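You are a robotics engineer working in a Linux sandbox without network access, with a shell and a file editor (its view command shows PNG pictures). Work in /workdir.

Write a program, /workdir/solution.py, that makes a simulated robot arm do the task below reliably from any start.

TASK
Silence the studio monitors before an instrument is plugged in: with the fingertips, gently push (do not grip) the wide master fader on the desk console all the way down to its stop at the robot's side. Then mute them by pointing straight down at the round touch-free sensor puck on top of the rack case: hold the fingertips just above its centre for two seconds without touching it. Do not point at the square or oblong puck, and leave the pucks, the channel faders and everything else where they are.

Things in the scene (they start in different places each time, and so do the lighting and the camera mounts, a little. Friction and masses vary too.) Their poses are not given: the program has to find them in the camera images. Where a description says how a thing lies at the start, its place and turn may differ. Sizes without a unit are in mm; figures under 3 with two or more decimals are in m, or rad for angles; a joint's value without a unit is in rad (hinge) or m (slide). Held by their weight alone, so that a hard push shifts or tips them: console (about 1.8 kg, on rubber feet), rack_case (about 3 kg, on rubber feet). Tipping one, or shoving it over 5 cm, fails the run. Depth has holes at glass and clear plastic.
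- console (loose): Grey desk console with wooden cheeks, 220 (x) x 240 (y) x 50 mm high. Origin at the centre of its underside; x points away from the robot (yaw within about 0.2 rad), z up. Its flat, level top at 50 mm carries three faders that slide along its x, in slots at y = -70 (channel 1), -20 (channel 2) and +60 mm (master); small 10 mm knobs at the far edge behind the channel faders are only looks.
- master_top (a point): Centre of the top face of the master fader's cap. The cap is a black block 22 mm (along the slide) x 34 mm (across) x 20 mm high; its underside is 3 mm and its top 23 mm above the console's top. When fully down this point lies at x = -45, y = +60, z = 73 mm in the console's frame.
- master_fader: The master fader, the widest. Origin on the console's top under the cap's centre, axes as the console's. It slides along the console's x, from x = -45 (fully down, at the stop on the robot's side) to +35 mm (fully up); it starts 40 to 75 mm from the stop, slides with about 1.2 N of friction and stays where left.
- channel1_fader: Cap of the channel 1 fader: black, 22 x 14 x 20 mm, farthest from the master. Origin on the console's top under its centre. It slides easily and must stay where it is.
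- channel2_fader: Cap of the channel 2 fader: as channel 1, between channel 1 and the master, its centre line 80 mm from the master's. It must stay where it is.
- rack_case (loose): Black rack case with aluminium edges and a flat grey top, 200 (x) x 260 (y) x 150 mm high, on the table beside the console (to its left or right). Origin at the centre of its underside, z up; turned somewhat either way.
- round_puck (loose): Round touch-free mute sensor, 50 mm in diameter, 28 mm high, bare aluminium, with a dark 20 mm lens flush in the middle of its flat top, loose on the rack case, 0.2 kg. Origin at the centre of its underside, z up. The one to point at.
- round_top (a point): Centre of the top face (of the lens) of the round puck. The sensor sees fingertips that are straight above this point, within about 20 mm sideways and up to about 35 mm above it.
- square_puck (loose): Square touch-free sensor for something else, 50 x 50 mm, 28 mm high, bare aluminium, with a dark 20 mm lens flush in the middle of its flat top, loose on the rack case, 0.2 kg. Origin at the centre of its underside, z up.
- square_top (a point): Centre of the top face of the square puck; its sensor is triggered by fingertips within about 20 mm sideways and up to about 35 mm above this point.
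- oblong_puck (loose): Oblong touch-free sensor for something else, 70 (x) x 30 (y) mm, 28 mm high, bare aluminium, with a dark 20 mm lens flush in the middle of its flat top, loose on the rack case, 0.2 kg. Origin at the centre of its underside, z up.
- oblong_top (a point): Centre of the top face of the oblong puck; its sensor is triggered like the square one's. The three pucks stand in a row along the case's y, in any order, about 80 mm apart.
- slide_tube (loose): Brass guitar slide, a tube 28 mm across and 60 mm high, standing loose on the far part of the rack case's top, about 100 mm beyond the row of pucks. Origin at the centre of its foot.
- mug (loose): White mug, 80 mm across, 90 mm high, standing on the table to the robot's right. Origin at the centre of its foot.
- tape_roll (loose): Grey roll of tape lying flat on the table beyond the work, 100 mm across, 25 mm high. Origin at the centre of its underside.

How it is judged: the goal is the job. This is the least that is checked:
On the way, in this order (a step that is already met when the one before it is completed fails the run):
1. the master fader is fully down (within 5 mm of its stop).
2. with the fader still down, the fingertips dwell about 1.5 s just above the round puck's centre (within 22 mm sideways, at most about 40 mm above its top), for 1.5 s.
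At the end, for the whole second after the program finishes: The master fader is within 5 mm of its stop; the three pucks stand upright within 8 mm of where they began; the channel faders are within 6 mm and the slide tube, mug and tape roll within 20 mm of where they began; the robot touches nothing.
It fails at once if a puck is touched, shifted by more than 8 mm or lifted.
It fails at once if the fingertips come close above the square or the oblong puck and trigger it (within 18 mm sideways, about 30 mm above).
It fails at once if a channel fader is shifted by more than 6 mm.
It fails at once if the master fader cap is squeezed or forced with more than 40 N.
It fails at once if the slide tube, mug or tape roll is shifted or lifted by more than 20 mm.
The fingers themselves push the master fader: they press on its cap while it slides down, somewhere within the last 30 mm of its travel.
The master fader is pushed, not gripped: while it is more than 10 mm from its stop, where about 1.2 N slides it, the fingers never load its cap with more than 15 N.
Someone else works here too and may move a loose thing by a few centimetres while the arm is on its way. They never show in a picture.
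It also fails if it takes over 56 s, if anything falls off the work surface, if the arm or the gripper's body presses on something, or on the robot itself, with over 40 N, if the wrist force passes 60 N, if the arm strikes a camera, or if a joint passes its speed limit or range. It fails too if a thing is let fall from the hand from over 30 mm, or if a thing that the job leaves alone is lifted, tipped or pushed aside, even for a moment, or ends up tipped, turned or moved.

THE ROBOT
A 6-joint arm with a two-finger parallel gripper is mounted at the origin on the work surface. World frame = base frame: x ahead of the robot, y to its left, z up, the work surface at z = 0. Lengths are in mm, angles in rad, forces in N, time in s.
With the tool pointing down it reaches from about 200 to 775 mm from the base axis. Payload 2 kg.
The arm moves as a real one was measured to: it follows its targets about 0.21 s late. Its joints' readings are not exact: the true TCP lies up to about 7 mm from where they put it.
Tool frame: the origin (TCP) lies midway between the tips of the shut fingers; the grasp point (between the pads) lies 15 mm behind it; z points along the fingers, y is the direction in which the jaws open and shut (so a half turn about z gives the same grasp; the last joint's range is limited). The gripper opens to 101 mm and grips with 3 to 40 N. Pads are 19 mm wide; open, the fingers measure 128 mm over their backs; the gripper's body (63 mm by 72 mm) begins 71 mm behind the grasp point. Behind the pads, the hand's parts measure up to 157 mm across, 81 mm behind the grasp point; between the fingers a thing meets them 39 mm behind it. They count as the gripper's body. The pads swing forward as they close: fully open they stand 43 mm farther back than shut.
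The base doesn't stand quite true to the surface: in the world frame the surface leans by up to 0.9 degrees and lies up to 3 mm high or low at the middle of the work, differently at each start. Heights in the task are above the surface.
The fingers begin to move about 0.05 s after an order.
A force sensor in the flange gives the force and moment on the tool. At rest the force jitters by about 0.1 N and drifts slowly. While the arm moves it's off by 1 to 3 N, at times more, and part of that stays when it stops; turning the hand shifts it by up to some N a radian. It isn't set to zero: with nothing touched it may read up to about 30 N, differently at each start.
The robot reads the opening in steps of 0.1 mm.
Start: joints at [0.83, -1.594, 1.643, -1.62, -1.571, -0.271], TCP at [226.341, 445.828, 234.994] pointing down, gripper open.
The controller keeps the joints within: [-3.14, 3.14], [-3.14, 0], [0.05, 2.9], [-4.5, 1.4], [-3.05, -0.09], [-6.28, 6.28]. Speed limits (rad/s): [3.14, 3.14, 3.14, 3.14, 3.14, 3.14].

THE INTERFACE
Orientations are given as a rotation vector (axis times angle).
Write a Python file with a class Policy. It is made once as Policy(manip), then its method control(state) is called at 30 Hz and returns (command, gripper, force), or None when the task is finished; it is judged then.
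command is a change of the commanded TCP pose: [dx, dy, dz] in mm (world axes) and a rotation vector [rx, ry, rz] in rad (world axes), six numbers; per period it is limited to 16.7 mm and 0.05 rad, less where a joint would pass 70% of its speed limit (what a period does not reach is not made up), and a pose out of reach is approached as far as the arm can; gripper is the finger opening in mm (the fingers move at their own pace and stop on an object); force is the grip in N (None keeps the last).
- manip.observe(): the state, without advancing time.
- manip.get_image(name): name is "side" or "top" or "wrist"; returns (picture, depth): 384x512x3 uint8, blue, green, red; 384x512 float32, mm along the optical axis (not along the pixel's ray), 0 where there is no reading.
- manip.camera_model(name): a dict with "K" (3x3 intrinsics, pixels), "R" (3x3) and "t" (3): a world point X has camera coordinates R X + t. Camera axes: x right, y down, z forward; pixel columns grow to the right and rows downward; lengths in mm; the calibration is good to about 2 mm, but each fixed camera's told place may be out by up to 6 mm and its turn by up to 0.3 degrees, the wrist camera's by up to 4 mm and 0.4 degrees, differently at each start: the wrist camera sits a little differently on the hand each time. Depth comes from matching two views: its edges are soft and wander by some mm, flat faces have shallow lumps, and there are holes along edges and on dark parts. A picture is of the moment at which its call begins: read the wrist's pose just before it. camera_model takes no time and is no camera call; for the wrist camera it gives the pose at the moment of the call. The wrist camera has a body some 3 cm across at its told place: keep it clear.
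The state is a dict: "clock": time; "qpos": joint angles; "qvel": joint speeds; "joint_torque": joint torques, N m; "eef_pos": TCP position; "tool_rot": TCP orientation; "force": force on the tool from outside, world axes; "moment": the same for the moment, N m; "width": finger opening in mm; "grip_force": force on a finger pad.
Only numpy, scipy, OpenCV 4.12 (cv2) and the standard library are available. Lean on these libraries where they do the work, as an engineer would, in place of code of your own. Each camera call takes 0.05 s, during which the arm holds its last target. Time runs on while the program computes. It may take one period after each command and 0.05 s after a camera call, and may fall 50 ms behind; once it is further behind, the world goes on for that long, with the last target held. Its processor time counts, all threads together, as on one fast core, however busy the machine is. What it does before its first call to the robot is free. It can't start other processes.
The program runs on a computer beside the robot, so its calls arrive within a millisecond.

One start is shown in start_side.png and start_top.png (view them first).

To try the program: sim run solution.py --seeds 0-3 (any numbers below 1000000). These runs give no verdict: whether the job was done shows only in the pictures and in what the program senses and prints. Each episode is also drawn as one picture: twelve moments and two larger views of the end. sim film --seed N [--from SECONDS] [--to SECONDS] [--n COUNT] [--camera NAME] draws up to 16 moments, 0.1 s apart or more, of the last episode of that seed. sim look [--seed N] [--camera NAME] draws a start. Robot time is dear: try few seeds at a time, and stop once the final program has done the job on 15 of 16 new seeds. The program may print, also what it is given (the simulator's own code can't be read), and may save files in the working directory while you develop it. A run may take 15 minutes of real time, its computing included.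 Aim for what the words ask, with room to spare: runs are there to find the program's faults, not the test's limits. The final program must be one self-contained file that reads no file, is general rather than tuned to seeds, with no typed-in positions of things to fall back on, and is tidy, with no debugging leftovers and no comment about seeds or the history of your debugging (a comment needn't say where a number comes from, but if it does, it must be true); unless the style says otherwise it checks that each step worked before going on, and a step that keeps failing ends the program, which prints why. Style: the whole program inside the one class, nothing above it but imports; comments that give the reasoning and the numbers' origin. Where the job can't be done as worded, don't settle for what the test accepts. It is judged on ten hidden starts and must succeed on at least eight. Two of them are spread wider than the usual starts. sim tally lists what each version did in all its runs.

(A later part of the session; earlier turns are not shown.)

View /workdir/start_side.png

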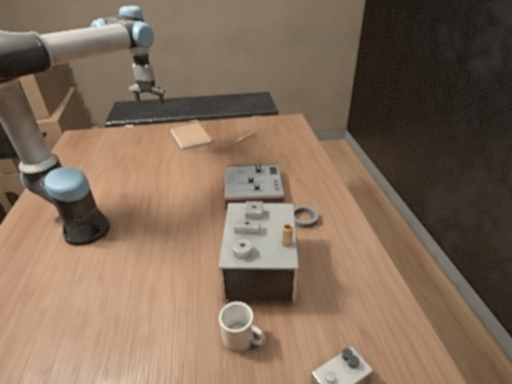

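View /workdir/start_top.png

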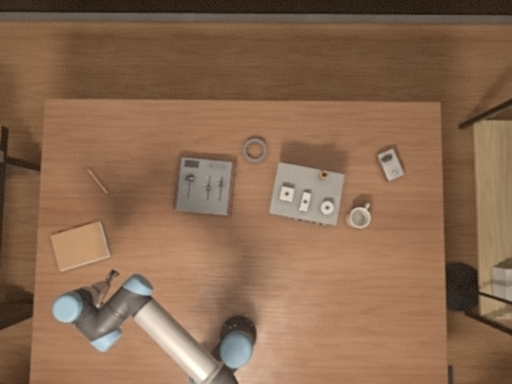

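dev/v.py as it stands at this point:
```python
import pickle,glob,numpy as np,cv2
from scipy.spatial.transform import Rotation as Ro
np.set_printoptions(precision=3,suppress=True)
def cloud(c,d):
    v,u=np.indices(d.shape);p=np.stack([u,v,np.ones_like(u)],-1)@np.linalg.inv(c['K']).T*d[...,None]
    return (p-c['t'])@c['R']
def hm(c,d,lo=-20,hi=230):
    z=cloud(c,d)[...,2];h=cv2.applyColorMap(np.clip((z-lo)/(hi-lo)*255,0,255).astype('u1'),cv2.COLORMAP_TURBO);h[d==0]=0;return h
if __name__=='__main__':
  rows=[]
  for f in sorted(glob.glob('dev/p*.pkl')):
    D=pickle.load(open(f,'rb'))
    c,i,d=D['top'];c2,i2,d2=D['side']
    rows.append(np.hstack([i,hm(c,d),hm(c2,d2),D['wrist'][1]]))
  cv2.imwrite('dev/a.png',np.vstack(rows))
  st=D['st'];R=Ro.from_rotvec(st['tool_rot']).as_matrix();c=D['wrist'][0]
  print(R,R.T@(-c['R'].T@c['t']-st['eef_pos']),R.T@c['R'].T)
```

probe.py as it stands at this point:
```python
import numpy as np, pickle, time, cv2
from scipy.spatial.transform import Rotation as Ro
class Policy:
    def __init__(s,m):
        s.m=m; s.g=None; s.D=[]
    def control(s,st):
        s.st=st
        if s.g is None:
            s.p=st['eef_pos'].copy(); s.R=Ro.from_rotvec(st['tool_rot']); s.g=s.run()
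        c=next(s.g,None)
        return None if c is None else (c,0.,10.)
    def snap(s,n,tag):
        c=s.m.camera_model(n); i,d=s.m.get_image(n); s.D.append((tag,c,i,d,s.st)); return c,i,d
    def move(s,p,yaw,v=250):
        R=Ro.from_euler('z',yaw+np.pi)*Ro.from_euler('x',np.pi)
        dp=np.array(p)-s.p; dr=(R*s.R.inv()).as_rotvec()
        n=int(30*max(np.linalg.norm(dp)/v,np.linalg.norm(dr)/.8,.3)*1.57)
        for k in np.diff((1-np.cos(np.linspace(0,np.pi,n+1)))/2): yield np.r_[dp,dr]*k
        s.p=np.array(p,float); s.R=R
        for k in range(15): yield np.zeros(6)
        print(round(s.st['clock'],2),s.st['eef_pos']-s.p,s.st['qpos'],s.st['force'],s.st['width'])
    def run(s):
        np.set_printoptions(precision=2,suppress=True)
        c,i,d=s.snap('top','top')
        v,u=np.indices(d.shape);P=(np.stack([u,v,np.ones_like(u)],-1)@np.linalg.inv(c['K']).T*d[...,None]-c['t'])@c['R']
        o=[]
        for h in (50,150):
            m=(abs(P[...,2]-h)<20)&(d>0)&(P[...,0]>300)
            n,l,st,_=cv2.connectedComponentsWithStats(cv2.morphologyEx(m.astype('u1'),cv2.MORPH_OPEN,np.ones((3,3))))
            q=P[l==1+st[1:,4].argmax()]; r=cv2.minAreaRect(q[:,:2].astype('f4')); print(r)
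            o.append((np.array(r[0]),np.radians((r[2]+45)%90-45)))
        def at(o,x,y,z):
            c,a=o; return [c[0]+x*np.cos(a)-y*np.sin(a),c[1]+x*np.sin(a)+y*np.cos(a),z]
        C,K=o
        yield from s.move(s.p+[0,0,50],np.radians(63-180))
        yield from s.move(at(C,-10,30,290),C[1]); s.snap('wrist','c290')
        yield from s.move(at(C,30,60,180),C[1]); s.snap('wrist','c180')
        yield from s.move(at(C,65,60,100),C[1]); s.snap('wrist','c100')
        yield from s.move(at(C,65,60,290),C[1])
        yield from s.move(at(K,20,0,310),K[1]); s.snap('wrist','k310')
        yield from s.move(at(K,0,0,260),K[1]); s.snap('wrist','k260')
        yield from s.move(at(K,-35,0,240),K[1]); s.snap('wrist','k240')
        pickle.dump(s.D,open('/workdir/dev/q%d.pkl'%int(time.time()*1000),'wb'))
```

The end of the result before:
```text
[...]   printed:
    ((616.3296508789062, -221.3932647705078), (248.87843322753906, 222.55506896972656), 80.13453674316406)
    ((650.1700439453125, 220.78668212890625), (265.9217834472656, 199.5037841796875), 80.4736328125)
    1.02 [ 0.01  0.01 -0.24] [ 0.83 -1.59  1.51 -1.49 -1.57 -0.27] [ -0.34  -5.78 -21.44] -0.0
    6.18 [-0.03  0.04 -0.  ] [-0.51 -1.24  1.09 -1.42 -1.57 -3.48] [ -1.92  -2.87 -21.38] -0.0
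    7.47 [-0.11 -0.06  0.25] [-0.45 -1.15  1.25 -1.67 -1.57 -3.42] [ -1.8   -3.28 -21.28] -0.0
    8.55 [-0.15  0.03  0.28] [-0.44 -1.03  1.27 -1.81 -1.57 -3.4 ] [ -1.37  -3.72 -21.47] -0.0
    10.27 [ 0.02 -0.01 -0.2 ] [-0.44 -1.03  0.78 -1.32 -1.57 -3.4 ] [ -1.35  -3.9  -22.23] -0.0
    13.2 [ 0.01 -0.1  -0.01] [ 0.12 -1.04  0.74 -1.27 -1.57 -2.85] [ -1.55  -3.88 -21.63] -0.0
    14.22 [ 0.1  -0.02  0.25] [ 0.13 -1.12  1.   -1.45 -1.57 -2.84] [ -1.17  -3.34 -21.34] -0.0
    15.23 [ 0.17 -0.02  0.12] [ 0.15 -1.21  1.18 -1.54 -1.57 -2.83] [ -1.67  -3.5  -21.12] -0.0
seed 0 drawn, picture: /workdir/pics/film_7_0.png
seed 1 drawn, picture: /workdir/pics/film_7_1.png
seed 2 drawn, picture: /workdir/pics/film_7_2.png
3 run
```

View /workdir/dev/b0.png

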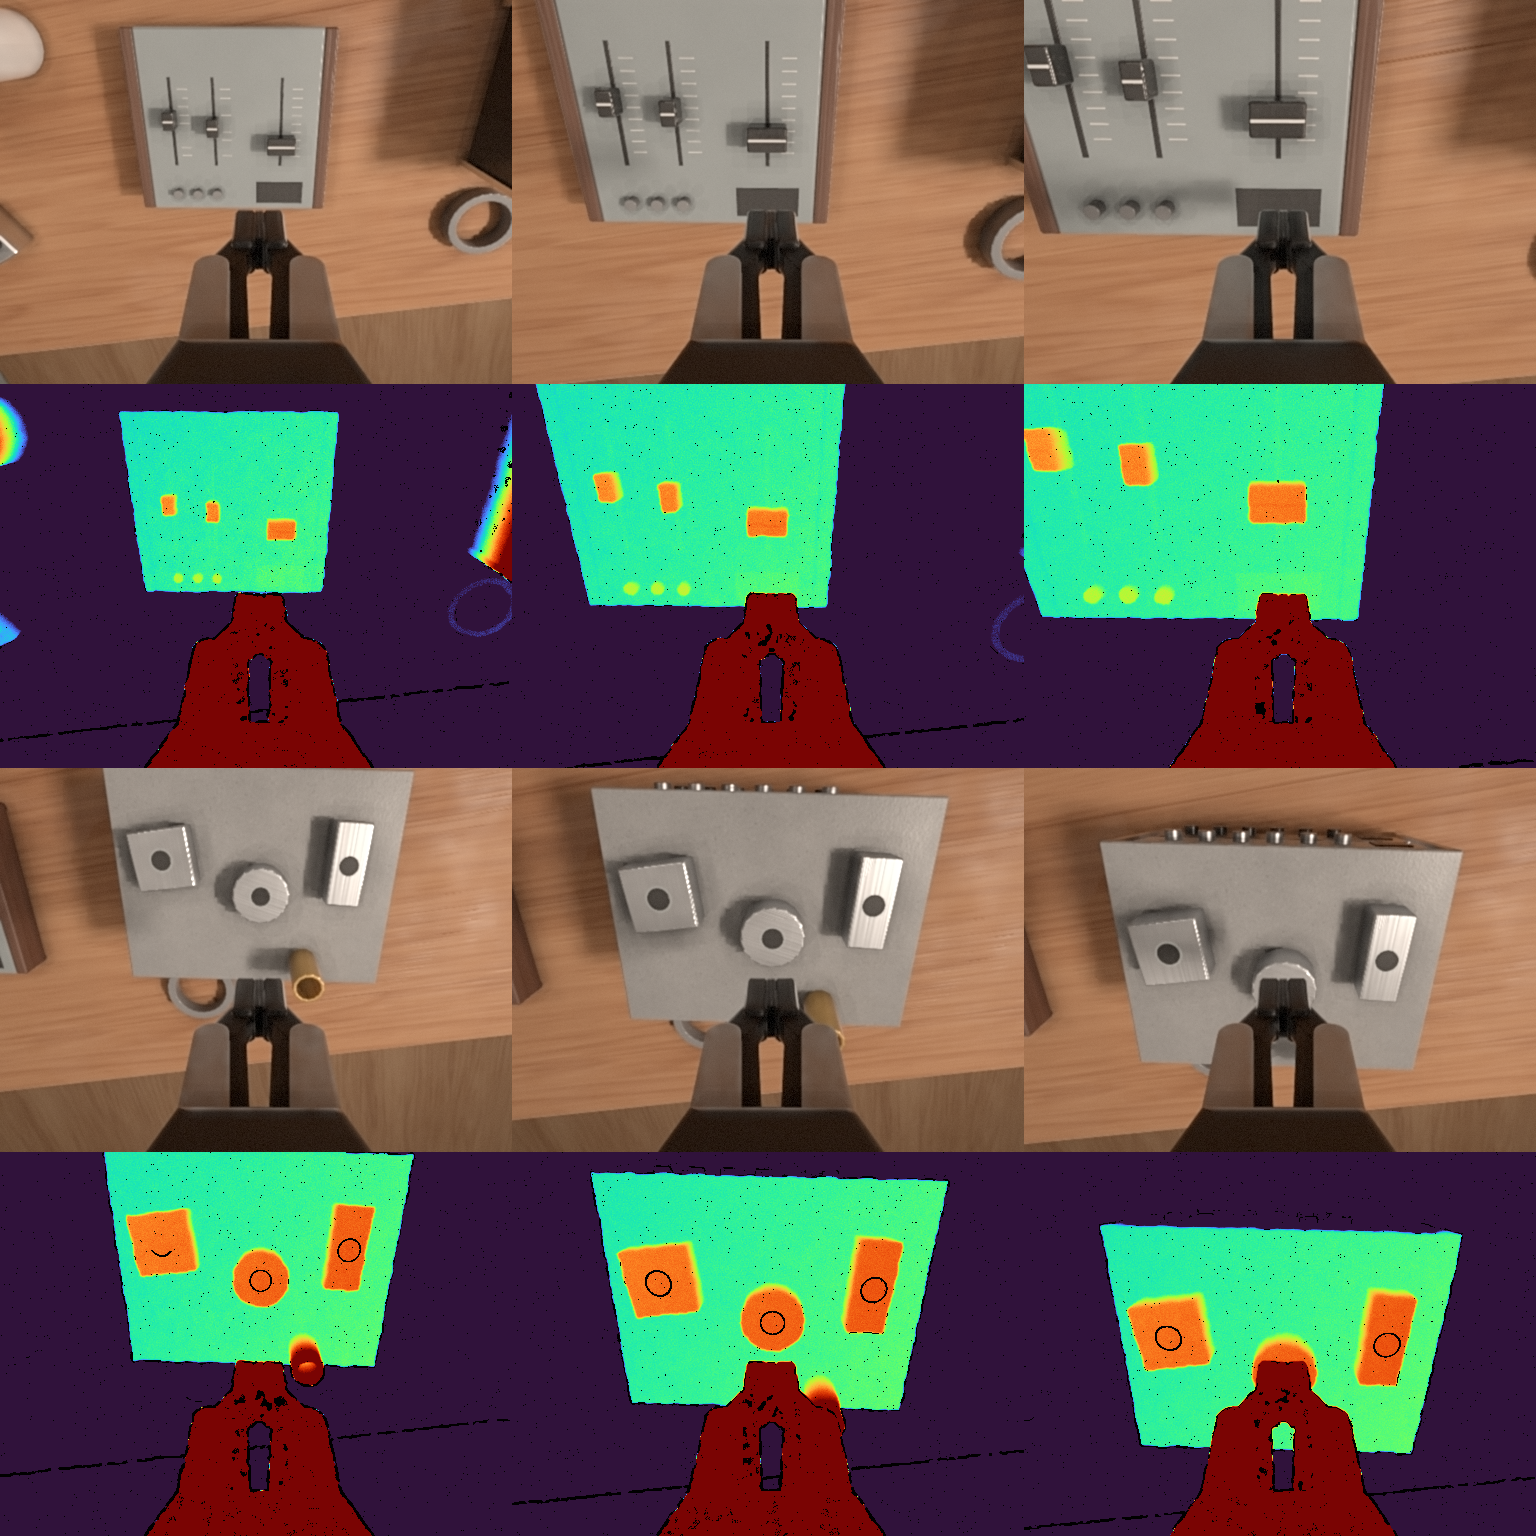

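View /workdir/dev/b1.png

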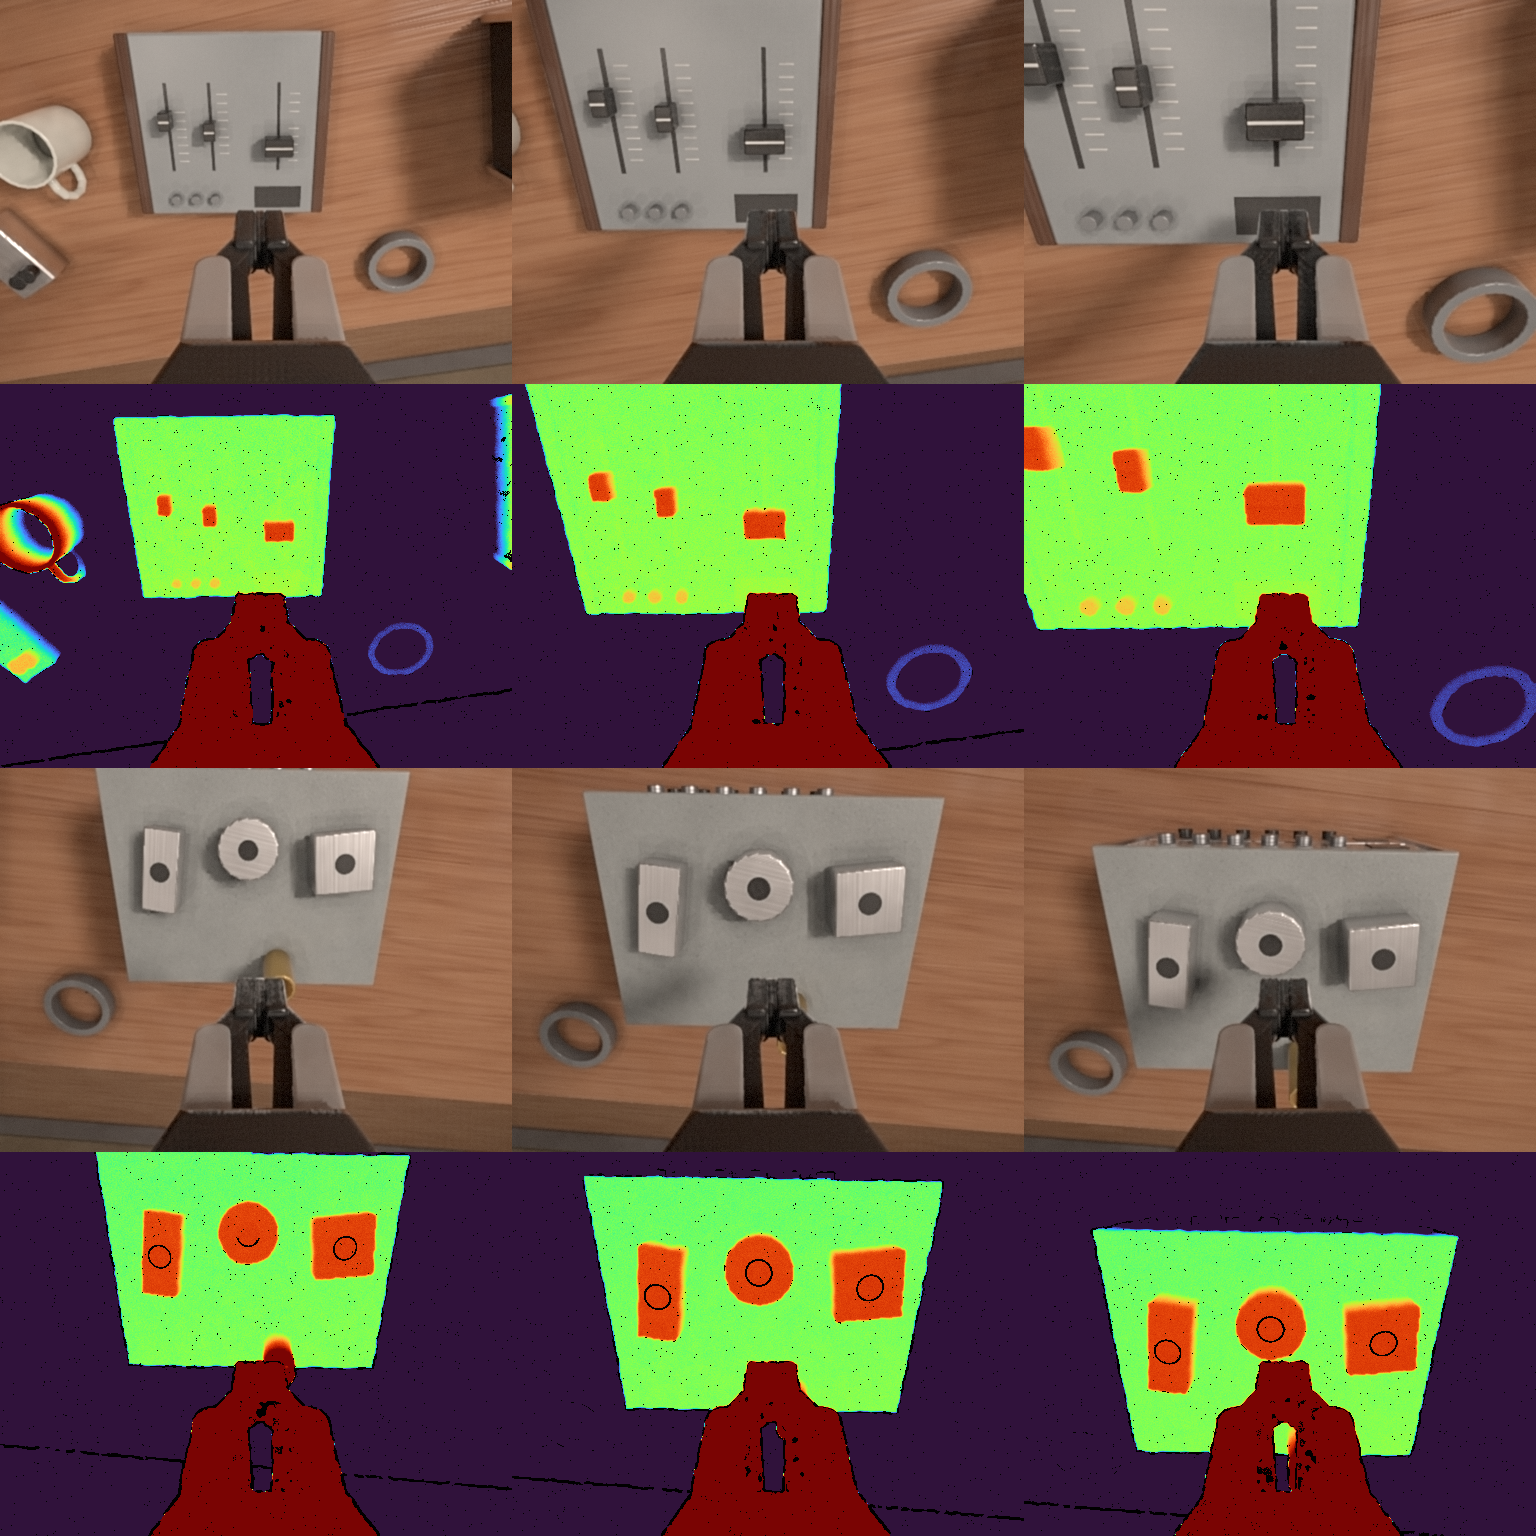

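```bash
cd /workdir; cat > dev/t.py <<'E'
from v import *
ims=[]
for k,f in enumerate(sorted(glob.glob('dev/q*.pkl'))):
    for tag,c,i,d,st in pickle.load(open(f,'rb'))[1:]:
        if tag not in('c290','k310','c180'):continue
        R=Ro.from_rotvec(st['tool_rot']).as_matrix()
        T=(cloud(c,d)-st['eef_pos'])@R
        m=(d>0)&(abs(T[...,0])<30)&(abs(T[...,1])<30)&(T[...,2]>-25)&(T[...,2]<15)
        q=T[m]
        face=q[(q[:,2]>-18)&(q[:,2]<-6)]
        print(k,tag,len(q),'x',np.percentile(face[:,0],[5,50,95]),'y',np.percentile(face[:,1],[2,98]),'z',np.percentile(q[:,2],[90,95,99,100]))
        if tag=='c290':
            im=np.zeros((400,800,3),'u1')
            for p in q: im[int(p[2]*8+220),int(p[0]*6+200)]=255; im[int(p[2]*8+220),int(p[1]*6+600)]=255
            im[220]=(0,0,255);im[:,200]=im[:,600]=(0,0,255)
            ims.append(np.hstack([im,cv2.resize(i[190:290,210:310],(400,400),interpolation=cv2.INTER_CUBIC)]))
cv2.imwrite('dev/a.png',np.vstack(ims))
E
python3 dev/t.py
```

View /workdir/dev/a.png

```text
0 c290 1009 x [5.116 6.752 7.477] y [-11.94   12.444] z [-4.987 -1.143  8.78  14.607]
0 c180 1045 x [4.308 6.789 7.561] y [-12.658  12.512] z [-3.9    0.5   10.683 14.746]
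0 k310 1017 x [5.275 6.787 7.73 ] y [-12.355  12.475] z [-4.381 -0.485 10.803 14.977]
1 c290 937 x [5.725 7.869 8.618] y [-13.627  12.532] z [-6.307 -2.191  8.982 14.387]
1 c180 961 x [4.348 7.968 8.691] y [-12.275  14.027] z [-5.851  0.128  9.934 14.63 ]
1 k310 974 x [5.164 7.976 8.785] y [-12.233  14.003] z [-6.138 -0.684  9.491 14.499]
2 c290 992 x [7.24  8.584 9.261] y [-15.479   9.406] z [-5.399 -0.823  9.415 13.486]
2 c180 1014 x [-2.092  8.476  9.285] y [-16.602  11.994] z [-4.995  0.875 10.085 14.023]
2 k310 995 x [6.493 8.52  9.231] y [-17.445   8.987] z [-5.366 -1.658 10.684 13.371]
```

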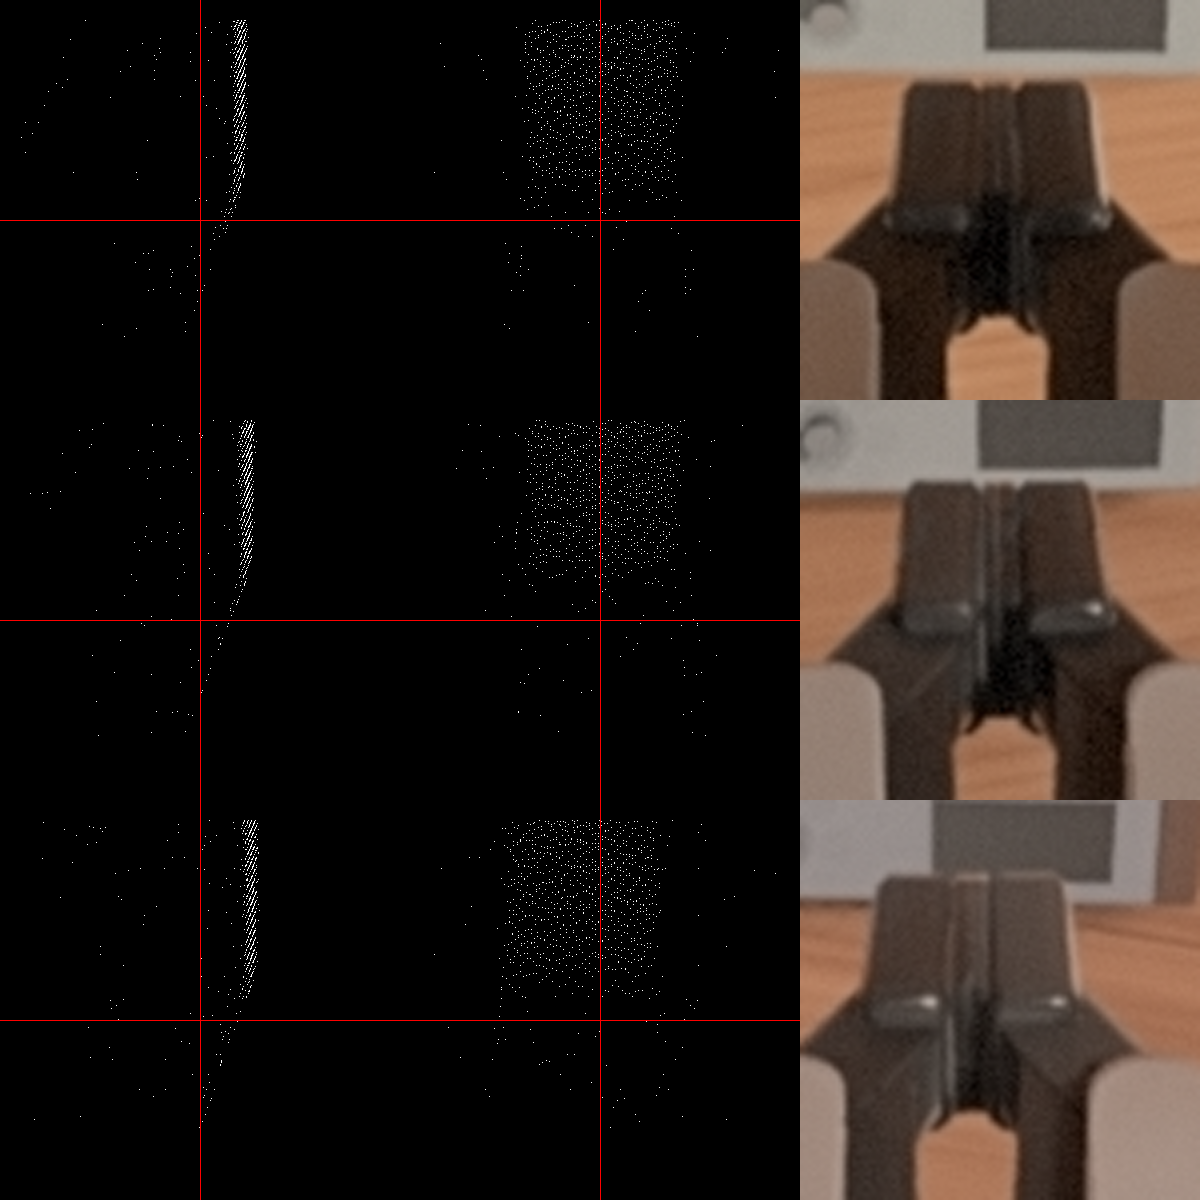

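```bash
cd /workdir; cat > solution.py <<'E'
import cv2
import numpy as np
from scipy.spatial.transform import Rotation


class Policy:
    """Push the master fader to its stop, then point at the round sensor puck.

    The top camera only says roughly where console and rack case are. All that the fingers act
    on is measured in the wrist camera's depth, which shares the arm's position error and so
    cancels it. Things may be moved meanwhile, so each target is looked at again from close by
    just before the fingers go in, and each result is looked at afterwards.

    The hand stays shut and points down, with its camera on the robot's side: the camera then
    sees the cap while the fingers stand behind it. Steps are generators that yield one command
    per period. A frame is a pair (origin, axes as columns). Units: mm, rad, N, s.
    """

    RATE = 30.0
    TRIES = 4

    # Sizes from the task: (x, y) of the top face, and its height above what the thing stands on.
    CONSOLE_SIZE, CONSOLE_HEIGHT = (220.0, 240.0), 50.0
    RACK_SIZE, RACK_HEIGHT = (200.0, 260.0), 150.0
    CAP_SIZE, CAP_HEIGHT = (22.0, 34.0), 23.0
    PUCK_RADIUS, PUCK_HEIGHT = 25.0, 28.0
    MASTER_Y, STOP_X = 60.0, -45.0
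    TOUCH_OFFSET = (22.0 + 19.0) / 2  # TCP to cap centre when they touch: half cap, half pad

    TRAVEL_Z = 290.0      # 80 above the tube, the tallest thing; the console fits in the picture
    PUSH_HEIGHT = 12.0    # tips above the console: mid-cap, so 5 mm of camera error does no harm
    RUN_UP = 10.0         # gap left between fingers and cap on the way down
    DOWN_TOLERANCE = 2.5  # half of the 5 mm allowed
    POINT_HEIGHT = 18.0   # middle of the sensor's 35 mm range
    POINT_TIME = 2.2      # the two seconds asked for and a little over
    MOVED = 6.0           # two looks at an unmoved thing agree better than this

    GUARD_FORCE = 7.0     # above the sensor's 3 N error in motion, well below the cap's 15 N
    STOP_FORCE = 2.5      # rise that means the stop; twice the fader's friction
    CREEP_SPEED = 3.0     # the arm is 0.21 s late, so it runs on 0.6 mm at this speed
    CREEP_REACH = 7.0     # either side of the expected stop; the wrist camera is good to about 5

    def __init__(self, manip):
        self.manip = manip
        self.state = None
        self.hand_mask = None
        self.steps = self.run()

    def control(self, state):
        self.state = state
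        command = next(self.steps, None)
        if command is None:
            return None
        return command, 0.0, 10.0  # fingers shut, lightly, throughout

    # ---------------------------------------------------------------- the job

    def run(self):
        try:
            console, rack = yield from self.retry("finding console and rack case", self.survey)
            yield from self.move([*self.tcp()[:2], self.TRAVEL_Z])
            self.console, self.rack = console, rack
            yield from self.lower_fader()
            yield from self.retry("pointing at the round puck", self.point_at_puck)
            print("Done: the master fader is down and the round puck was pointed at.")
        except RuntimeError as error:
            print(f"Stopped: {error}.")
            yield from self.move([*self.tcp()[:2], self.TRAVEL_Z])

    def retry(self, what, step):
        """Run a step until it raises no ValueError, and give up if it keeps failing."""
        for _ in range(self.TRIES):
            try:
                return (yield from step())
            except ValueError as error:
                reason = error
                print(f"{self.state['clock']:.1f} s, {what}: {reason}")
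        raise RuntimeError(f"{what} failed {self.TRIES} times, last because {reason}")

    def survey(self):
        """Rough frames of console and rack case, while the arm is still out of the way."""
        yield from self.wait(0.1)
        cloud = self.cloud("top")
        # 1.7 m from this camera the depth is some mm rough and a pixel is 4 mm wide.
        return (self.find_box(cloud, self.CONSOLE_SIZE, self.CONSOLE_HEIGHT, 8.0, 35.0),
                self.find_box(cloud, self.RACK_SIZE, self.RACK_HEIGHT, 8.0, 35.0))

    def lower_fader(self):
        yield from self.retry("lowering the master fader", self.try_fader)

    def try_fader(self):
        cap = yield from self.view_console()
        if cap[0] - self.STOP_X > self.DOWN_TOLERANCE:
            yield from self.push_fader(cap)
            cap = yield from self.view_console()
        left = cap[0] - self.STOP_X
        if left > self.DOWN_TOLERANCE:
            raise ValueError(f"the cap is still {left:.1f} mm from its stop")
        print(f"{self.state['clock']:.1f} s: master fader seen {left:+.1f} mm from its stop")

    def view_console(self):
        """Measure the console from above and return the master cap's place in its frame."""
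        # From here the whole top lies between the picture's upper edge and the fingertips.
        yield from self.travel(self.to_world(self.console, [0, 30, 0]), self.yaw(self.console))
        cloud = self.cloud("wrist")
        self.console = self.find_box(cloud, self.CONSOLE_SIZE, self.CONSOLE_HEIGHT, 3.0, np.inf)
        self.console = self.find_box(cloud, self.CONSOLE_SIZE, self.CONSOLE_HEIGHT, 3.0, 10.0)
        cap = self.find_cap(cloud)
        if abs(cap[1] - self.MASTER_Y) > self.MOVED:
            raise ValueError("the widest cap is not in the master's slot")
        return cap

    def push_fader(self, cap):
        """Put the fingertips down behind the cap, slide it to its stop and back off."""
        behind = cap[0] + self.TOUCH_OFFSET + self.RUN_UP
        above = self.CAP_HEIGHT + 15.0

        def lane(x, z):
            return self.to_world(self.console, [x, cap[1], z])

        yield from self.move(lane(behind, above), self.yaw(self.console))
        self.require_at(lane(behind, above))
        shift = self.find_cap(self.cloud("wrist")) - cap
        if np.linalg.norm(shift) > self.MOVED:
            raise ValueError("the console has been moved")
        self.console = (self.to_world(self.console, shift), self.console[1])

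        if (yield from self.feel(lane(behind, self.PUSH_HEIGHT), 30.0, self.GUARD_FORCE)):
            raise ValueError("the fingers met something on the way down")

        stop = self.STOP_X + self.TOUCH_OFFSET
        blocked = yield from self.feel(lane(stop + self.CREEP_REACH, self.PUSH_HEIGHT),
                                       25.0, self.GUARD_FORCE)
        if not blocked:
            yield from self.feel(lane(stop - self.CREEP_REACH, self.PUSH_HEIGHT),
                                 self.CREEP_SPEED, self.STOP_FORCE)
        # Clear the cap before rising, so as not to rub on it.
        yield from self.move(self.tcp() + 6.0 * self.console[1][:, 0])

    def point_at_puck(self):
        """Find the round puck, hold the tips over it, and check that it stayed there."""
        yaw = self.yaw(self.rack)
        # The row of pucks is on the case's near half, which is what this spot shows.
        yield from self.travel(self.to_world(self.rack, [0, 0, 0]), yaw)
        cloud = self.cloud("wrist")
        self.rack = self.find_box(cloud, self.RACK_SIZE, self.RACK_HEIGHT, 3.0, np.inf)
        puck = self.find_round_puck(cloud)

        # Too high for any sensor and for the tube, and so far beyond that the tips hide nothing.
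        lookout = puck + self.rack[1] @ [20.0, 0.0, 55.0]
        yield from self.move(lookout, yaw)
        seen = self.find_round_puck(self.cloud("wrist"))
        if np.linalg.norm(seen - puck) > self.MOVED:
            raise ValueError("the puck has been moved")

        target = seen + [0.0, 0.0, self.POINT_HEIGHT]
        yield from self.move(target, speed=80.0)
        self.require_at(target)
        yield from self.wait(self.POINT_TIME)

        yield from self.move(lookout, speed=80.0)
        if np.linalg.norm(self.find_round_puck(self.cloud("wrist")) - seen) > self.MOVED:
            raise ValueError("the puck was moved while it was pointed at")

    # ---------------------------------------------------------------- seeing

    def cloud(self, name):
        """World point of each pixel; NaN where there is no depth or the hand is in the way."""
        camera = self.manip.camera_model(name)
        _, depth = self.manip.get_image(name)
        valid = depth > 0
        if name == "wrist":
            if self.hand_mask is None:
                # The first picture is taken from travel height, where only the hand (tips at
                # 200 mm) is this near. Widening the mask covers the depth's soft edges.
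                near = (valid & (depth < 230.0)).astype(np.uint8)
                self.hand_mask = cv2.dilate(near, np.ones((7, 7), np.uint8)) > 0
            valid &= ~self.hand_mask
        rows, columns = np.indices(depth.shape)
        rays = np.dstack([columns, rows, np.ones_like(rows)]) @ np.linalg.inv(camera["K"]).T
        points = (rays * depth[..., None] - camera["t"]) @ camera["R"]
        points[~valid] = np.nan
        return points

    @staticmethod
    def patches(points, mask, least):
        """Points of each connected patch of the mask that has at least so many pixels."""
        kernel = np.ones((3, 3), np.uint8)
        # Closing bridges depth holes; opening drops the thin fringes along edges.
        solid = cv2.morphologyEx(mask.astype(np.uint8), cv2.MORPH_CLOSE, kernel)
        solid = cv2.morphologyEx(solid, cv2.MORPH_OPEN, kernel)
        count, labels, stats, _ = cv2.connectedComponentsWithStats(solid)
        return [points[(labels == k) & mask] for k in range(1, count)
                if stats[k, cv2.CC_STAT_AREA] >= least]

    @staticmethod
    def rectangle(points):
        """Centre, (x, y) size and turn (within 45 degrees) of the tightest rectangle."""
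        centre, size, degrees = cv2.minAreaRect(points[:, :2].astype(np.float32))
        quarters = round(degrees / 90.0)
        size = size[::-1] if quarters % 2 else size
        return np.array(centre), np.array(size), np.radians(degrees - 90.0 * quarters)

    def find_box(self, cloud, size, height, flatness, slack):
        """Frame at the centre of the flat top of this height whose size is right within slack."""
        # The surface's lean and offset and the camera's error add up to less than 20 mm.
        level = self.patches(cloud, np.abs(cloud[..., 2] - height) < 20.0, 500)
        if not level:
            raise ValueError(f"no flat top is seen {height:.0f} mm high")
        top = max(level, key=len)[::3]
        design = np.column_stack([top[:, :2], np.ones(len(top))])
        plane = np.array([0.0, 0.0, np.median(top[:, 2])])
        for band in (3.0 * flatness, 2.0 * flatness, flatness):  # sheds walls, caps and knobs
            near = np.abs(design @ plane - top[:, 2]) < band
            plane = np.linalg.lstsq(design[near], top[near, 2], rcond=None)[0]

        rise = cloud[..., 2] - cloud[..., :2] @ plane[:2] - plane[2]
        flat = self.patches(cloud, np.abs(rise) < flatness, 300)
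        if not flat:
            raise ValueError(f"the top {height:.0f} mm high is not flat")
        centre, seen, turn = self.rectangle(max(flat, key=len))
        if np.abs(seen - size).max() > slack:
            raise ValueError(f"the top {height:.0f} mm high measures {seen.round()}, not {size}")
        z = np.array([-plane[0], -plane[1], 1.0])
        z /= np.linalg.norm(z)
        x = np.cross([-np.sin(turn), np.cos(turn), 0.0], z)
        x /= np.linalg.norm(x)
        origin = np.append(centre, centre @ plane[:2] + plane[2])
        return origin, np.column_stack([x, np.cross(z, x), z])

    def raised_faces(self, cloud, frame, size, height):
        """Top faces of the things of this height that stand on a box, in the box's frame."""
        local = (cloud - frame[0]) @ frame[1]
        # The margin keeps them in sight when the box has been moved since it was measured.
        over = np.all(np.abs(local[..., :2]) < np.array(size) / 2 + 40.0, axis=-1)
        faces = self.patches(local, over & (np.abs(local[..., 2] - height) < 7.0), 100)
        faces = [face[np.abs(face[:, 2] - np.median(face[:, 2])) < 2.5] for face in faces]
        return [face for face in faces if len(face) >= 50]

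    def find_cap(self, cloud):
        """Centre of the master cap's top face in the console's frame."""
        found = []
        for face in self.raised_faces(cloud, self.console, self.CONSOLE_SIZE, self.CAP_HEIGHT):
            centre, size, _ = self.rectangle(face)
            if np.abs(size - self.CAP_SIZE).max() < 7.0:  # channel caps are 20 mm narrower
                found.append(np.append(centre, np.median(face[:, 2])))
        if len(found) != 1:
            raise ValueError(f"{len(found)} caps of the master's size are seen")
        return found[0]

    def find_round_puck(self, cloud):
        """Centre of the round puck's top face in the world."""
        found = []
        for face in self.raised_faces(cloud, self.rack, self.RACK_SIZE, self.PUCK_HEIGHT):
            outline = cv2.convexHull(face[:, :2].astype(np.float32))
            centre, radius = cv2.minEnclosingCircle(outline)
            # A disc fills its enclosing circle. The square fills 64% of one of radius 35,
            # the oblong 46% of one of radius 38.
            fill = cv2.contourArea(outline) / (np.pi * radius ** 2)
            if abs(radius - self.PUCK_RADIUS) < 5.0 and fill > 0.8:
                found.append([*centre, np.median(face[:, 2])])
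        if len(found) != 1:
            raise ValueError(f"{len(found)} round pucks are seen")
        return self.to_world(self.rack, found[0])

    @staticmethod
    def to_world(frame, point):
        return frame[0] + frame[1] @ np.asarray(point, float)

    @staticmethod
    def yaw(frame):
        return np.arctan2(frame[1][1, 0], frame[1][0, 0])

    # ---------------------------------------------------------------- moving

    def tcp(self):
        return np.array(self.state["eef_pos"], float)

    def require_at(self, goal):
        miss = np.linalg.norm(self.tcp() - goal)
        if miss > 3.0:
            raise ValueError(f"the arm stopped {miss:.0f} mm short of its goal")

    def wait(self, seconds):
        for _ in range(round(seconds * self.RATE)):
            yield np.zeros(6)

    def settle(self):
        """Let the arm catch up; it is 0.21 s late. The next move starts from its reading."""
        yield from self.wait(0.4)

    def move(self, goal, yaw=None, speed=250.0):
        """Straight, eased move at this mean speed; with a yaw, point down facing that way."""
        shift = np.asarray(goal, float) - self.tcp()
        turn = np.zeros(3)
        if yaw is not None:
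            # A half turn about y points the tool down with its x, the camera's side, backwards.
            wanted = Rotation.from_euler("yz", [np.pi, yaw])
            turn = (wanted * Rotation.from_rotvec(self.state["tool_rot"]).inv()).as_rotvec()
        # Easing peaks at 1.57 times the mean: 13 mm and 0.04 rad a period, within the limits.
        seconds = max(np.linalg.norm(shift) / speed, np.linalg.norm(turn) / 0.75, 0.3)
        phase = np.linspace(0.0, np.pi, int(np.ceil(seconds * self.RATE)) + 1)
        for share in np.diff(-np.cos(phase) / 2):
            yield np.append(shift, turn) * share
        yield from self.settle()

    def travel(self, place, yaw):
        """Go to travel height over a place, rising first unless the way there is short."""
        if self.tcp()[2] < self.TRAVEL_Z - 10.0:
            yield from self.move([*self.tcp()[:2], self.TRAVEL_Z])
        yield from self.move([*place[:2], self.TRAVEL_Z], yaw)

    def feel(self, goal, speed, limit):
        """Move straight until the force against the motion rises by the limit; True if it did."""
        # The sensor has an offset that shifts with every move, so it is zeroed here.
        readings = []
        for command in self.wait(0.2):
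            yield command
            readings.append(self.state["force"])
        zero = np.mean(readings, axis=0)

        start = self.tcp()
        length = np.linalg.norm(goal - start)
        direction = (goal - start) / length
        periods = int(np.ceil(length / speed * self.RATE))
        sent = 0.0
        for period in range(periods + round(0.3 * self.RATE)):  # also while the arm catches up
            if (zero - self.state["force"]) @ direction > limit:
                # Take back the lead that the target has over the arm, and 1 mm more.
                lead = sent - (self.tcp() - start) @ direction
                yield np.append(-(lead + 1.0) * direction, np.zeros(3))
                yield from self.settle()
                return True
            step = length / periods if period < periods else 0.0
            sent += step
            yield np.append(step * direction, np.zeros(3))
        return False
E
cat > dev/mk.sh <<'E'
#!/bin/bash
# solution + logging subclass -> dbg.py
sed 's/^class Policy:/class Base:/' solution.py > dbg.py; cat dev/tail.py >> dbg.py
E
cat > dev/tail.py <<'E'

import pickle,time
class Policy(Base):
    def __init__(s,m):
        super().__init__(m); s.L=[]; s.I=[]; np.set_printoptions(precision=1,suppress=True)
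    def control(s,st):
        r=super().control(st)
        s.L.append(np.r_[st['clock'],st['eef_pos'],st['force'],r[0][:3] if r else np.zeros(3)])
        if r is None:
            fn='/workdir/dev/log%d.pkl'%int(time.time()*1000); print(fn); pickle.dump((np.array(s.L),s.I),open(fn,'wb'))
        return r
    def find_box(s,*a):
        f=super().find_box(*a); print(' %.1f box'%s.state['clock'],a[2],f[0],'%.3f'%s.yaw(f)); return f
    def find_cap(s,*a):
        f=super().find_cap(*a); print(' %.1f cap'%s.state['clock'],f); return f
    def find_round_puck(s,*a):
        f=super().find_round_puck(*a); print(' %.1f puck'%s.state['clock'],f); return f
    def feel(s,g,v,l):
        n=len(s.L); r=yield from super().feel(g,v,l); F=np.array(s.L[n:])[:,4:7]; F=F-F[:6].mean(0); s.I.append((n,len(s.L)))
        print(' %.1f feel'%s.state['clock'],v,r,(s.tcp()-s.console[0])@s.console[1],'dF',F.min(0),F.max(0)); return r
E
chmod +x dev/mk.sh; dev/mk.sh; sim run dbg.py --seeds 0-2
```

```text
seed 0: ran (24.72 s)
  peaks (forces smoothed over 0.04 s; joint_speed as a share of its limit): {'wrist_N': 4.68, 'joint_speed': 0.57}
  printed:
     0.1 box 50.0 [ 581.  -260.3   53.3] -0.198
     0.1 box 150.0 [606.6 191.6 156.6] 0.095
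     4.3 box 50.0 [ 581.1 -265.8   58.2] -0.200
     4.3 box 50.0 [ 581.1 -265.8   58.2] -0.200
     4.3 cap [13.4 60.5 22.8]
     5.6 cap [12.5 61.8 22.7]
     7.1 feel 30.0 False [43.9 60.5 12.4] dF [-0.7 -0.9 -0.3] [0.7 0.8 0.7]
     10.1 feel 25.0 False [-16.8  60.4  12.1] dF [-0.2 -2.1 -1.1] [2.5 0.6 1.6]
     13.6 feel 3.0 True [-24.4  60.6  11.8] dF [-1.7 -1.2 -2.2] [3.9 1.2 0.7]
     16.2 box 50.0 [ 580.6 -265.3   58.1] -0.194
     16.2 box 50.0 [ 580.6 -265.3   58.1] -0.194
     16.2 cap [-44.5  59.9  22.9]
    16.2 s: master fader seen +0.5 mm from its stop
     18.4 box 150.0 [605.2 188.8 161.6] 0.086
     18.4 puck [565.9 183.2 189.1]
     19.2 puck [566.2 183.1 189.3]
     23.4 puck [566.  183.  189.3]
    Done: the master fader is down and the round puck was pointed at.
    /workdir/dev/log1799224950804.pkl
seed 1: ran (24.92 s)
  peaks (forces smoothed over 0.04 s; joint_speed as a share of its limit): {'wrist_N': 4.85, 'joint_speed': 0.49}
  printed:
     0.1 box 50.0 [561.1 159.7  43.2] 0.192
     0.1 box 150.0 [ 568.  -233.1  142.8] -0.023
     4.2 box 50.0 [570.5 144.   56.7] 0.178
     4.2 box 50.0 [570.5 144.   56.7] 0.178
     4.2 cap [15.9 59.1 22.7]
     5.5 cap [16.4 60.1 22. ]
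     7.0 feel 30.0 False [46.4 59.  12.4] dF [-1.1 -0.9 -0.8] [0.9 0.8 0.6]
     10.1 feel 25.0 False [-16.8  59.1  12.1] dF [-0.7 -0.7 -1.4] [1.8 1.4 1.7]
     13.7 feel 3.0 True [-24.8  59.1  11.8] dF [-1.7 -0.5 -1.9] [3.5 1.1 0.8]
     16.4 box 50.0 [570.9 144.   56.6] 0.179
     16.4 box 50.0 [570.9 144.   56.6] 0.179
     16.4 cap [-44.8  59.9  22.8]
    16.4 s: master fader seen +0.2 mm from its stop
     18.5 box 150.0 [ 573.4 -251.7  156.8] -0.044
     18.5 puck [ 515.6 -322.7  185.5]
     19.4 puck [ 515.8 -323.7  185.3]
     23.6 puck [ 515.6 -323.8  185.3]
    Done: the master fader is down and the round puck was pointed at.
    /workdir/dev/log1799224950791.pkl
seed 2: ran (25.28 s)
  peaks (forces smoothed over 0.04 s; joint_speed as a share of its limit): {'wrist_N': 4.98, 'joint_speed': 0.57}
  printed:
     0.1 box 50.0 [ 615.1 -221.4   48.6] -0.173
     0.1 box 150.0 [647.7 219.6 155. ] -0.149
     4.2 box 50.0 [ 613.1 -223.8   52. ] -0.173
     4.2 box 50.0 [ 613.1 -223.8   52. ] -0.173
     4.2 cap [17.3 60.7 22.8]
     5.5 cap [16.7 59.8 22.9]
     7.0 feel 30.0 False [47.8 60.7 12.4] dF [-0.5 -0.6 -1. ] [1.2 0.6 0.5]
     10.1 feel 25.0 False [-16.8  60.5  12.1] dF [-0.7 -2.2 -1.7] [2.6 0.5 0.5]
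     14.2 feel 3.0 True [-26.2  60.8  11.8] dF [-1.2 -1.  -2.2] [3.7 1.7 0.9]
     16.9 box 50.0 [ 612.3 -224.4   52. ] -0.172
     16.9 box 50.0 [ 612.3 -224.4   52. ] -0.172
     16.9 cap [-44.5  60.4  22.7]
    16.9 s: master fader seen +0.5 mm from its stop
     19.1 box 150.0 [646.9 218.  157. ] -0.187
     19.1 puck [649.2 222.2 185. ]
     19.8 puck [649.6 221.8 185.1]
     23.9 puck [649.6 222.3 185.2]
    Done: the master fader is down and the round puck was pointed at.
    /workdir/dev/log1799224950266.pkl
seed 0 drawn, picture: /workdir/pics/film_10_0.png
seed 1 drawn, picture: /workdir/pics/film_10_1.png
seed 2 drawn, picture: /workdir/pics/film_10_2.png
3 run
```

View /workdir/pics/film_10_1.png

```bash
cd /workdir; cat > dev/f.py <<'E'
import pickle,glob,sys,numpy as np,cv2
fs=sys.argv[1:]
ims=[]
for f in fs:
    L,I=pickle.load(open(f,'rb'))
    a,b=I[1][0],I[-1][1]+30
    im=np.full((260,1500,3),255,'u1');z=L[a:a+6,4:7].mean(0)
    for k in range(-4,9,2): cv2.line(im,(0,170-k*20),(1500,170-k*20),(200,200,200) if k else (0,0,0))
    for i,j in I[1:]: cv2.line(im,((i-a)*5,0),((i-a)*5,260),(0,0,0))
    for c,col in enumerate([(0,0,255),(0,160,0),(255,0,0)]):
        cv2.polylines(im,[np.c_[np.arange(b-a)*5,170-20*(L[a:b,4+c]-z[c])].astype('i4')],False,col)
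    ims.append(im)
cv2.imwrite('dev/a.png',np.vstack(ims))
np.set_printoptions(precision=2,suppress=True,linewidth=150)
print(L[I[-1][1]-26:I[-1][1]]);print(np.diff(L[:,0]).max())
E
python3 dev/f.py dev/log*.pkl
```

View /workdir/dev/a.png

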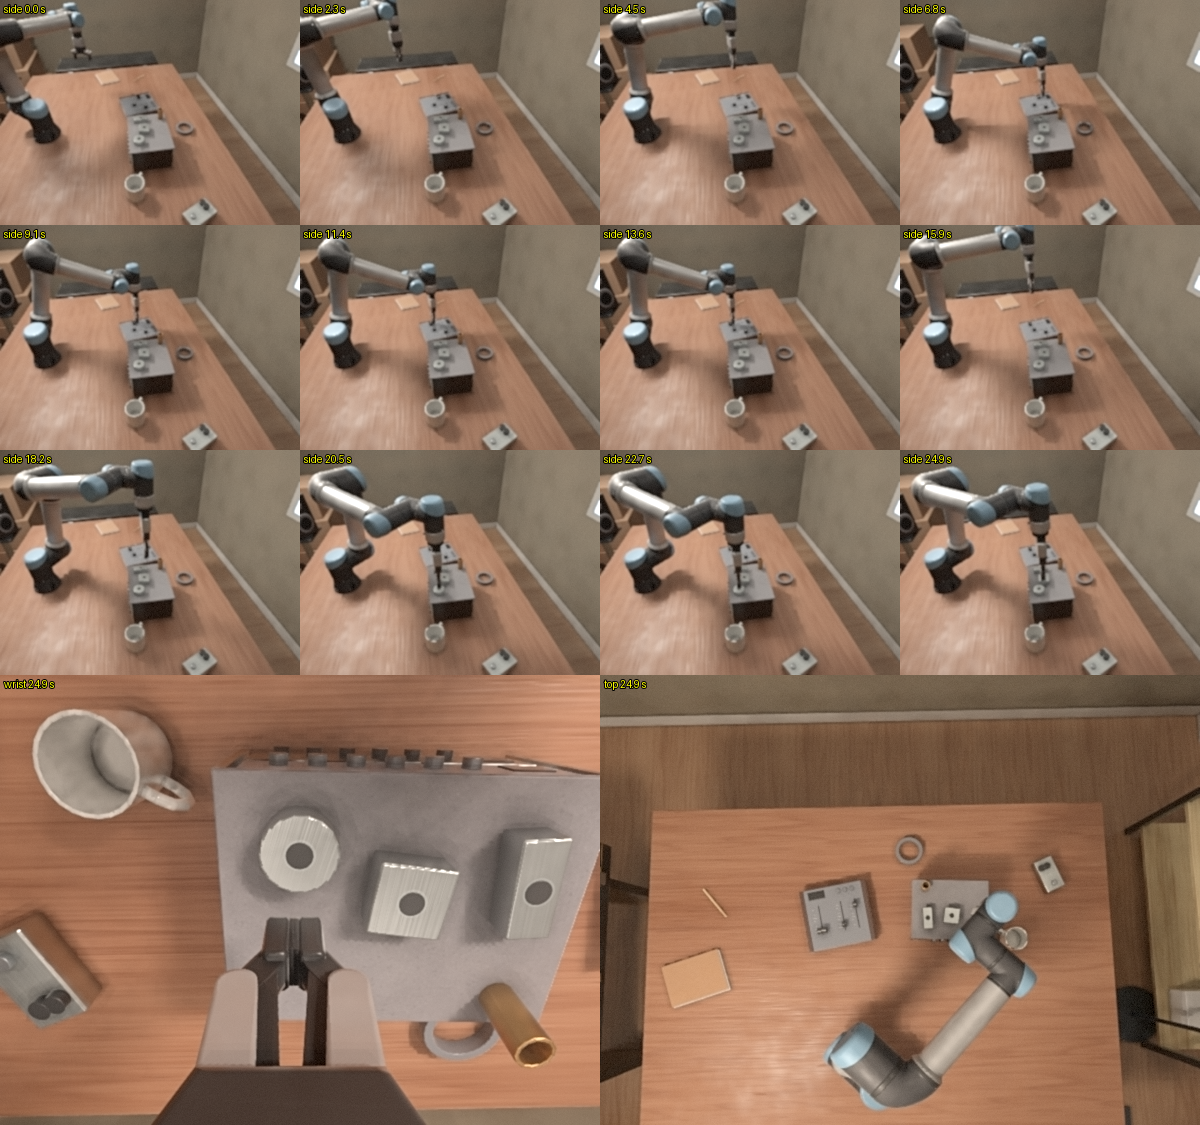

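```text
[[  12.68  568.93 -200.36   69.86    2.14    7.72  -24.13   -0.1     0.02   -0.  ]
 [  12.72  568.84 -200.34   69.86    2.08    7.9   -24.39   -0.1     0.02   -0.  ]
 [  12.75  568.74 -200.32   69.86    1.86    7.79  -23.69   -0.1     0.02   -0.  ]
 [  12.78  568.64 -200.3    69.86    2.17    8.02  -23.74   -0.1     0.02   -0.  ]
 [  12.82  568.54 -200.29   69.85    2.28    7.88  -24.19   -0.1     0.02   -0.  ]
 [  12.85  568.45 -200.27   69.86    2.13    7.82  -23.81   -0.1     0.02   -0.  ]
 [  12.88  568.35 -200.24   69.85    2.22    7.88  -23.76   -0.1     0.02   -0.  ]
 [  12.92  568.25 -200.22   69.85    2.14    7.49  -24.02   -0.1     0.02   -0.  ]
 [  12.95  568.16 -200.2    69.84    2.11    7.44  -23.86   -0.1     0.02   -0.  ]
 [  12.98  568.06 -200.18   69.84    2.24    7.45  -23.66   -0.1     0.02   -0.  ]
 [  13.02  567.96 -200.16   69.84    2.94    7.39  -24.03   -0.1     0.02   -0.  ]
 [  13.05  567.92 -200.15   69.86    3.54    7.13  -24.41   -0.1     0.02   -0.  ]
 [  13.08  567.89 -200.14   69.87    4.41    7.14  -24.6    -0.1     0.02   -0.  ]
 [  13.12  567.86 -200.14   69.89    4.96    6.95  -25.22    1.67   -0.36    0.03]
 [  13.15  567.82 -200.13   69.9     5.86    6.65  -25.7     0.      0.      0.  ]
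 [  13.18  567.82 -200.12   69.91    5.75    6.79  -26.02    0.      0.      0.  ]
 [  13.22  567.88 -200.11   69.9     4.57    6.87  -25.38    0.      0.      0.  ]
 [  13.25  567.96 -200.08   69.87    3.05    7.42  -24.47    0.      0.      0.  ]
 [  13.28  568.02 -200.11   69.84    1.73    7.47  -24.26    0.      0.      0.  ]
 [  13.32  568.07 -200.09   69.79    1.29    7.88  -24.72    0.      0.      0.  ]
 [  13.35  568.12 -200.06   69.71    0.84    8.44  -24.7     0.      0.      0.  ]
 [  13.38  568.2  -200.05   69.67    0.83    8.57  -25.08    0.      0.      0.  ]
 [  13.42  568.28 -200.07   69.66    0.52    8.76  -24.81    0.      0.      0.  ]
 [  13.45  568.35 -200.07   69.65    0.26    8.88  -24.6     0.      0.      0.  ]
 [  13.48  568.4  -200.08   69.65    0.22    8.92  -24.9     0.      0.      0.  ]
 [  13.52  568.45 -200.09   69.65    0.36    9.    -24.63    0.      0.      0.  ]]
0.08340000000000103
```

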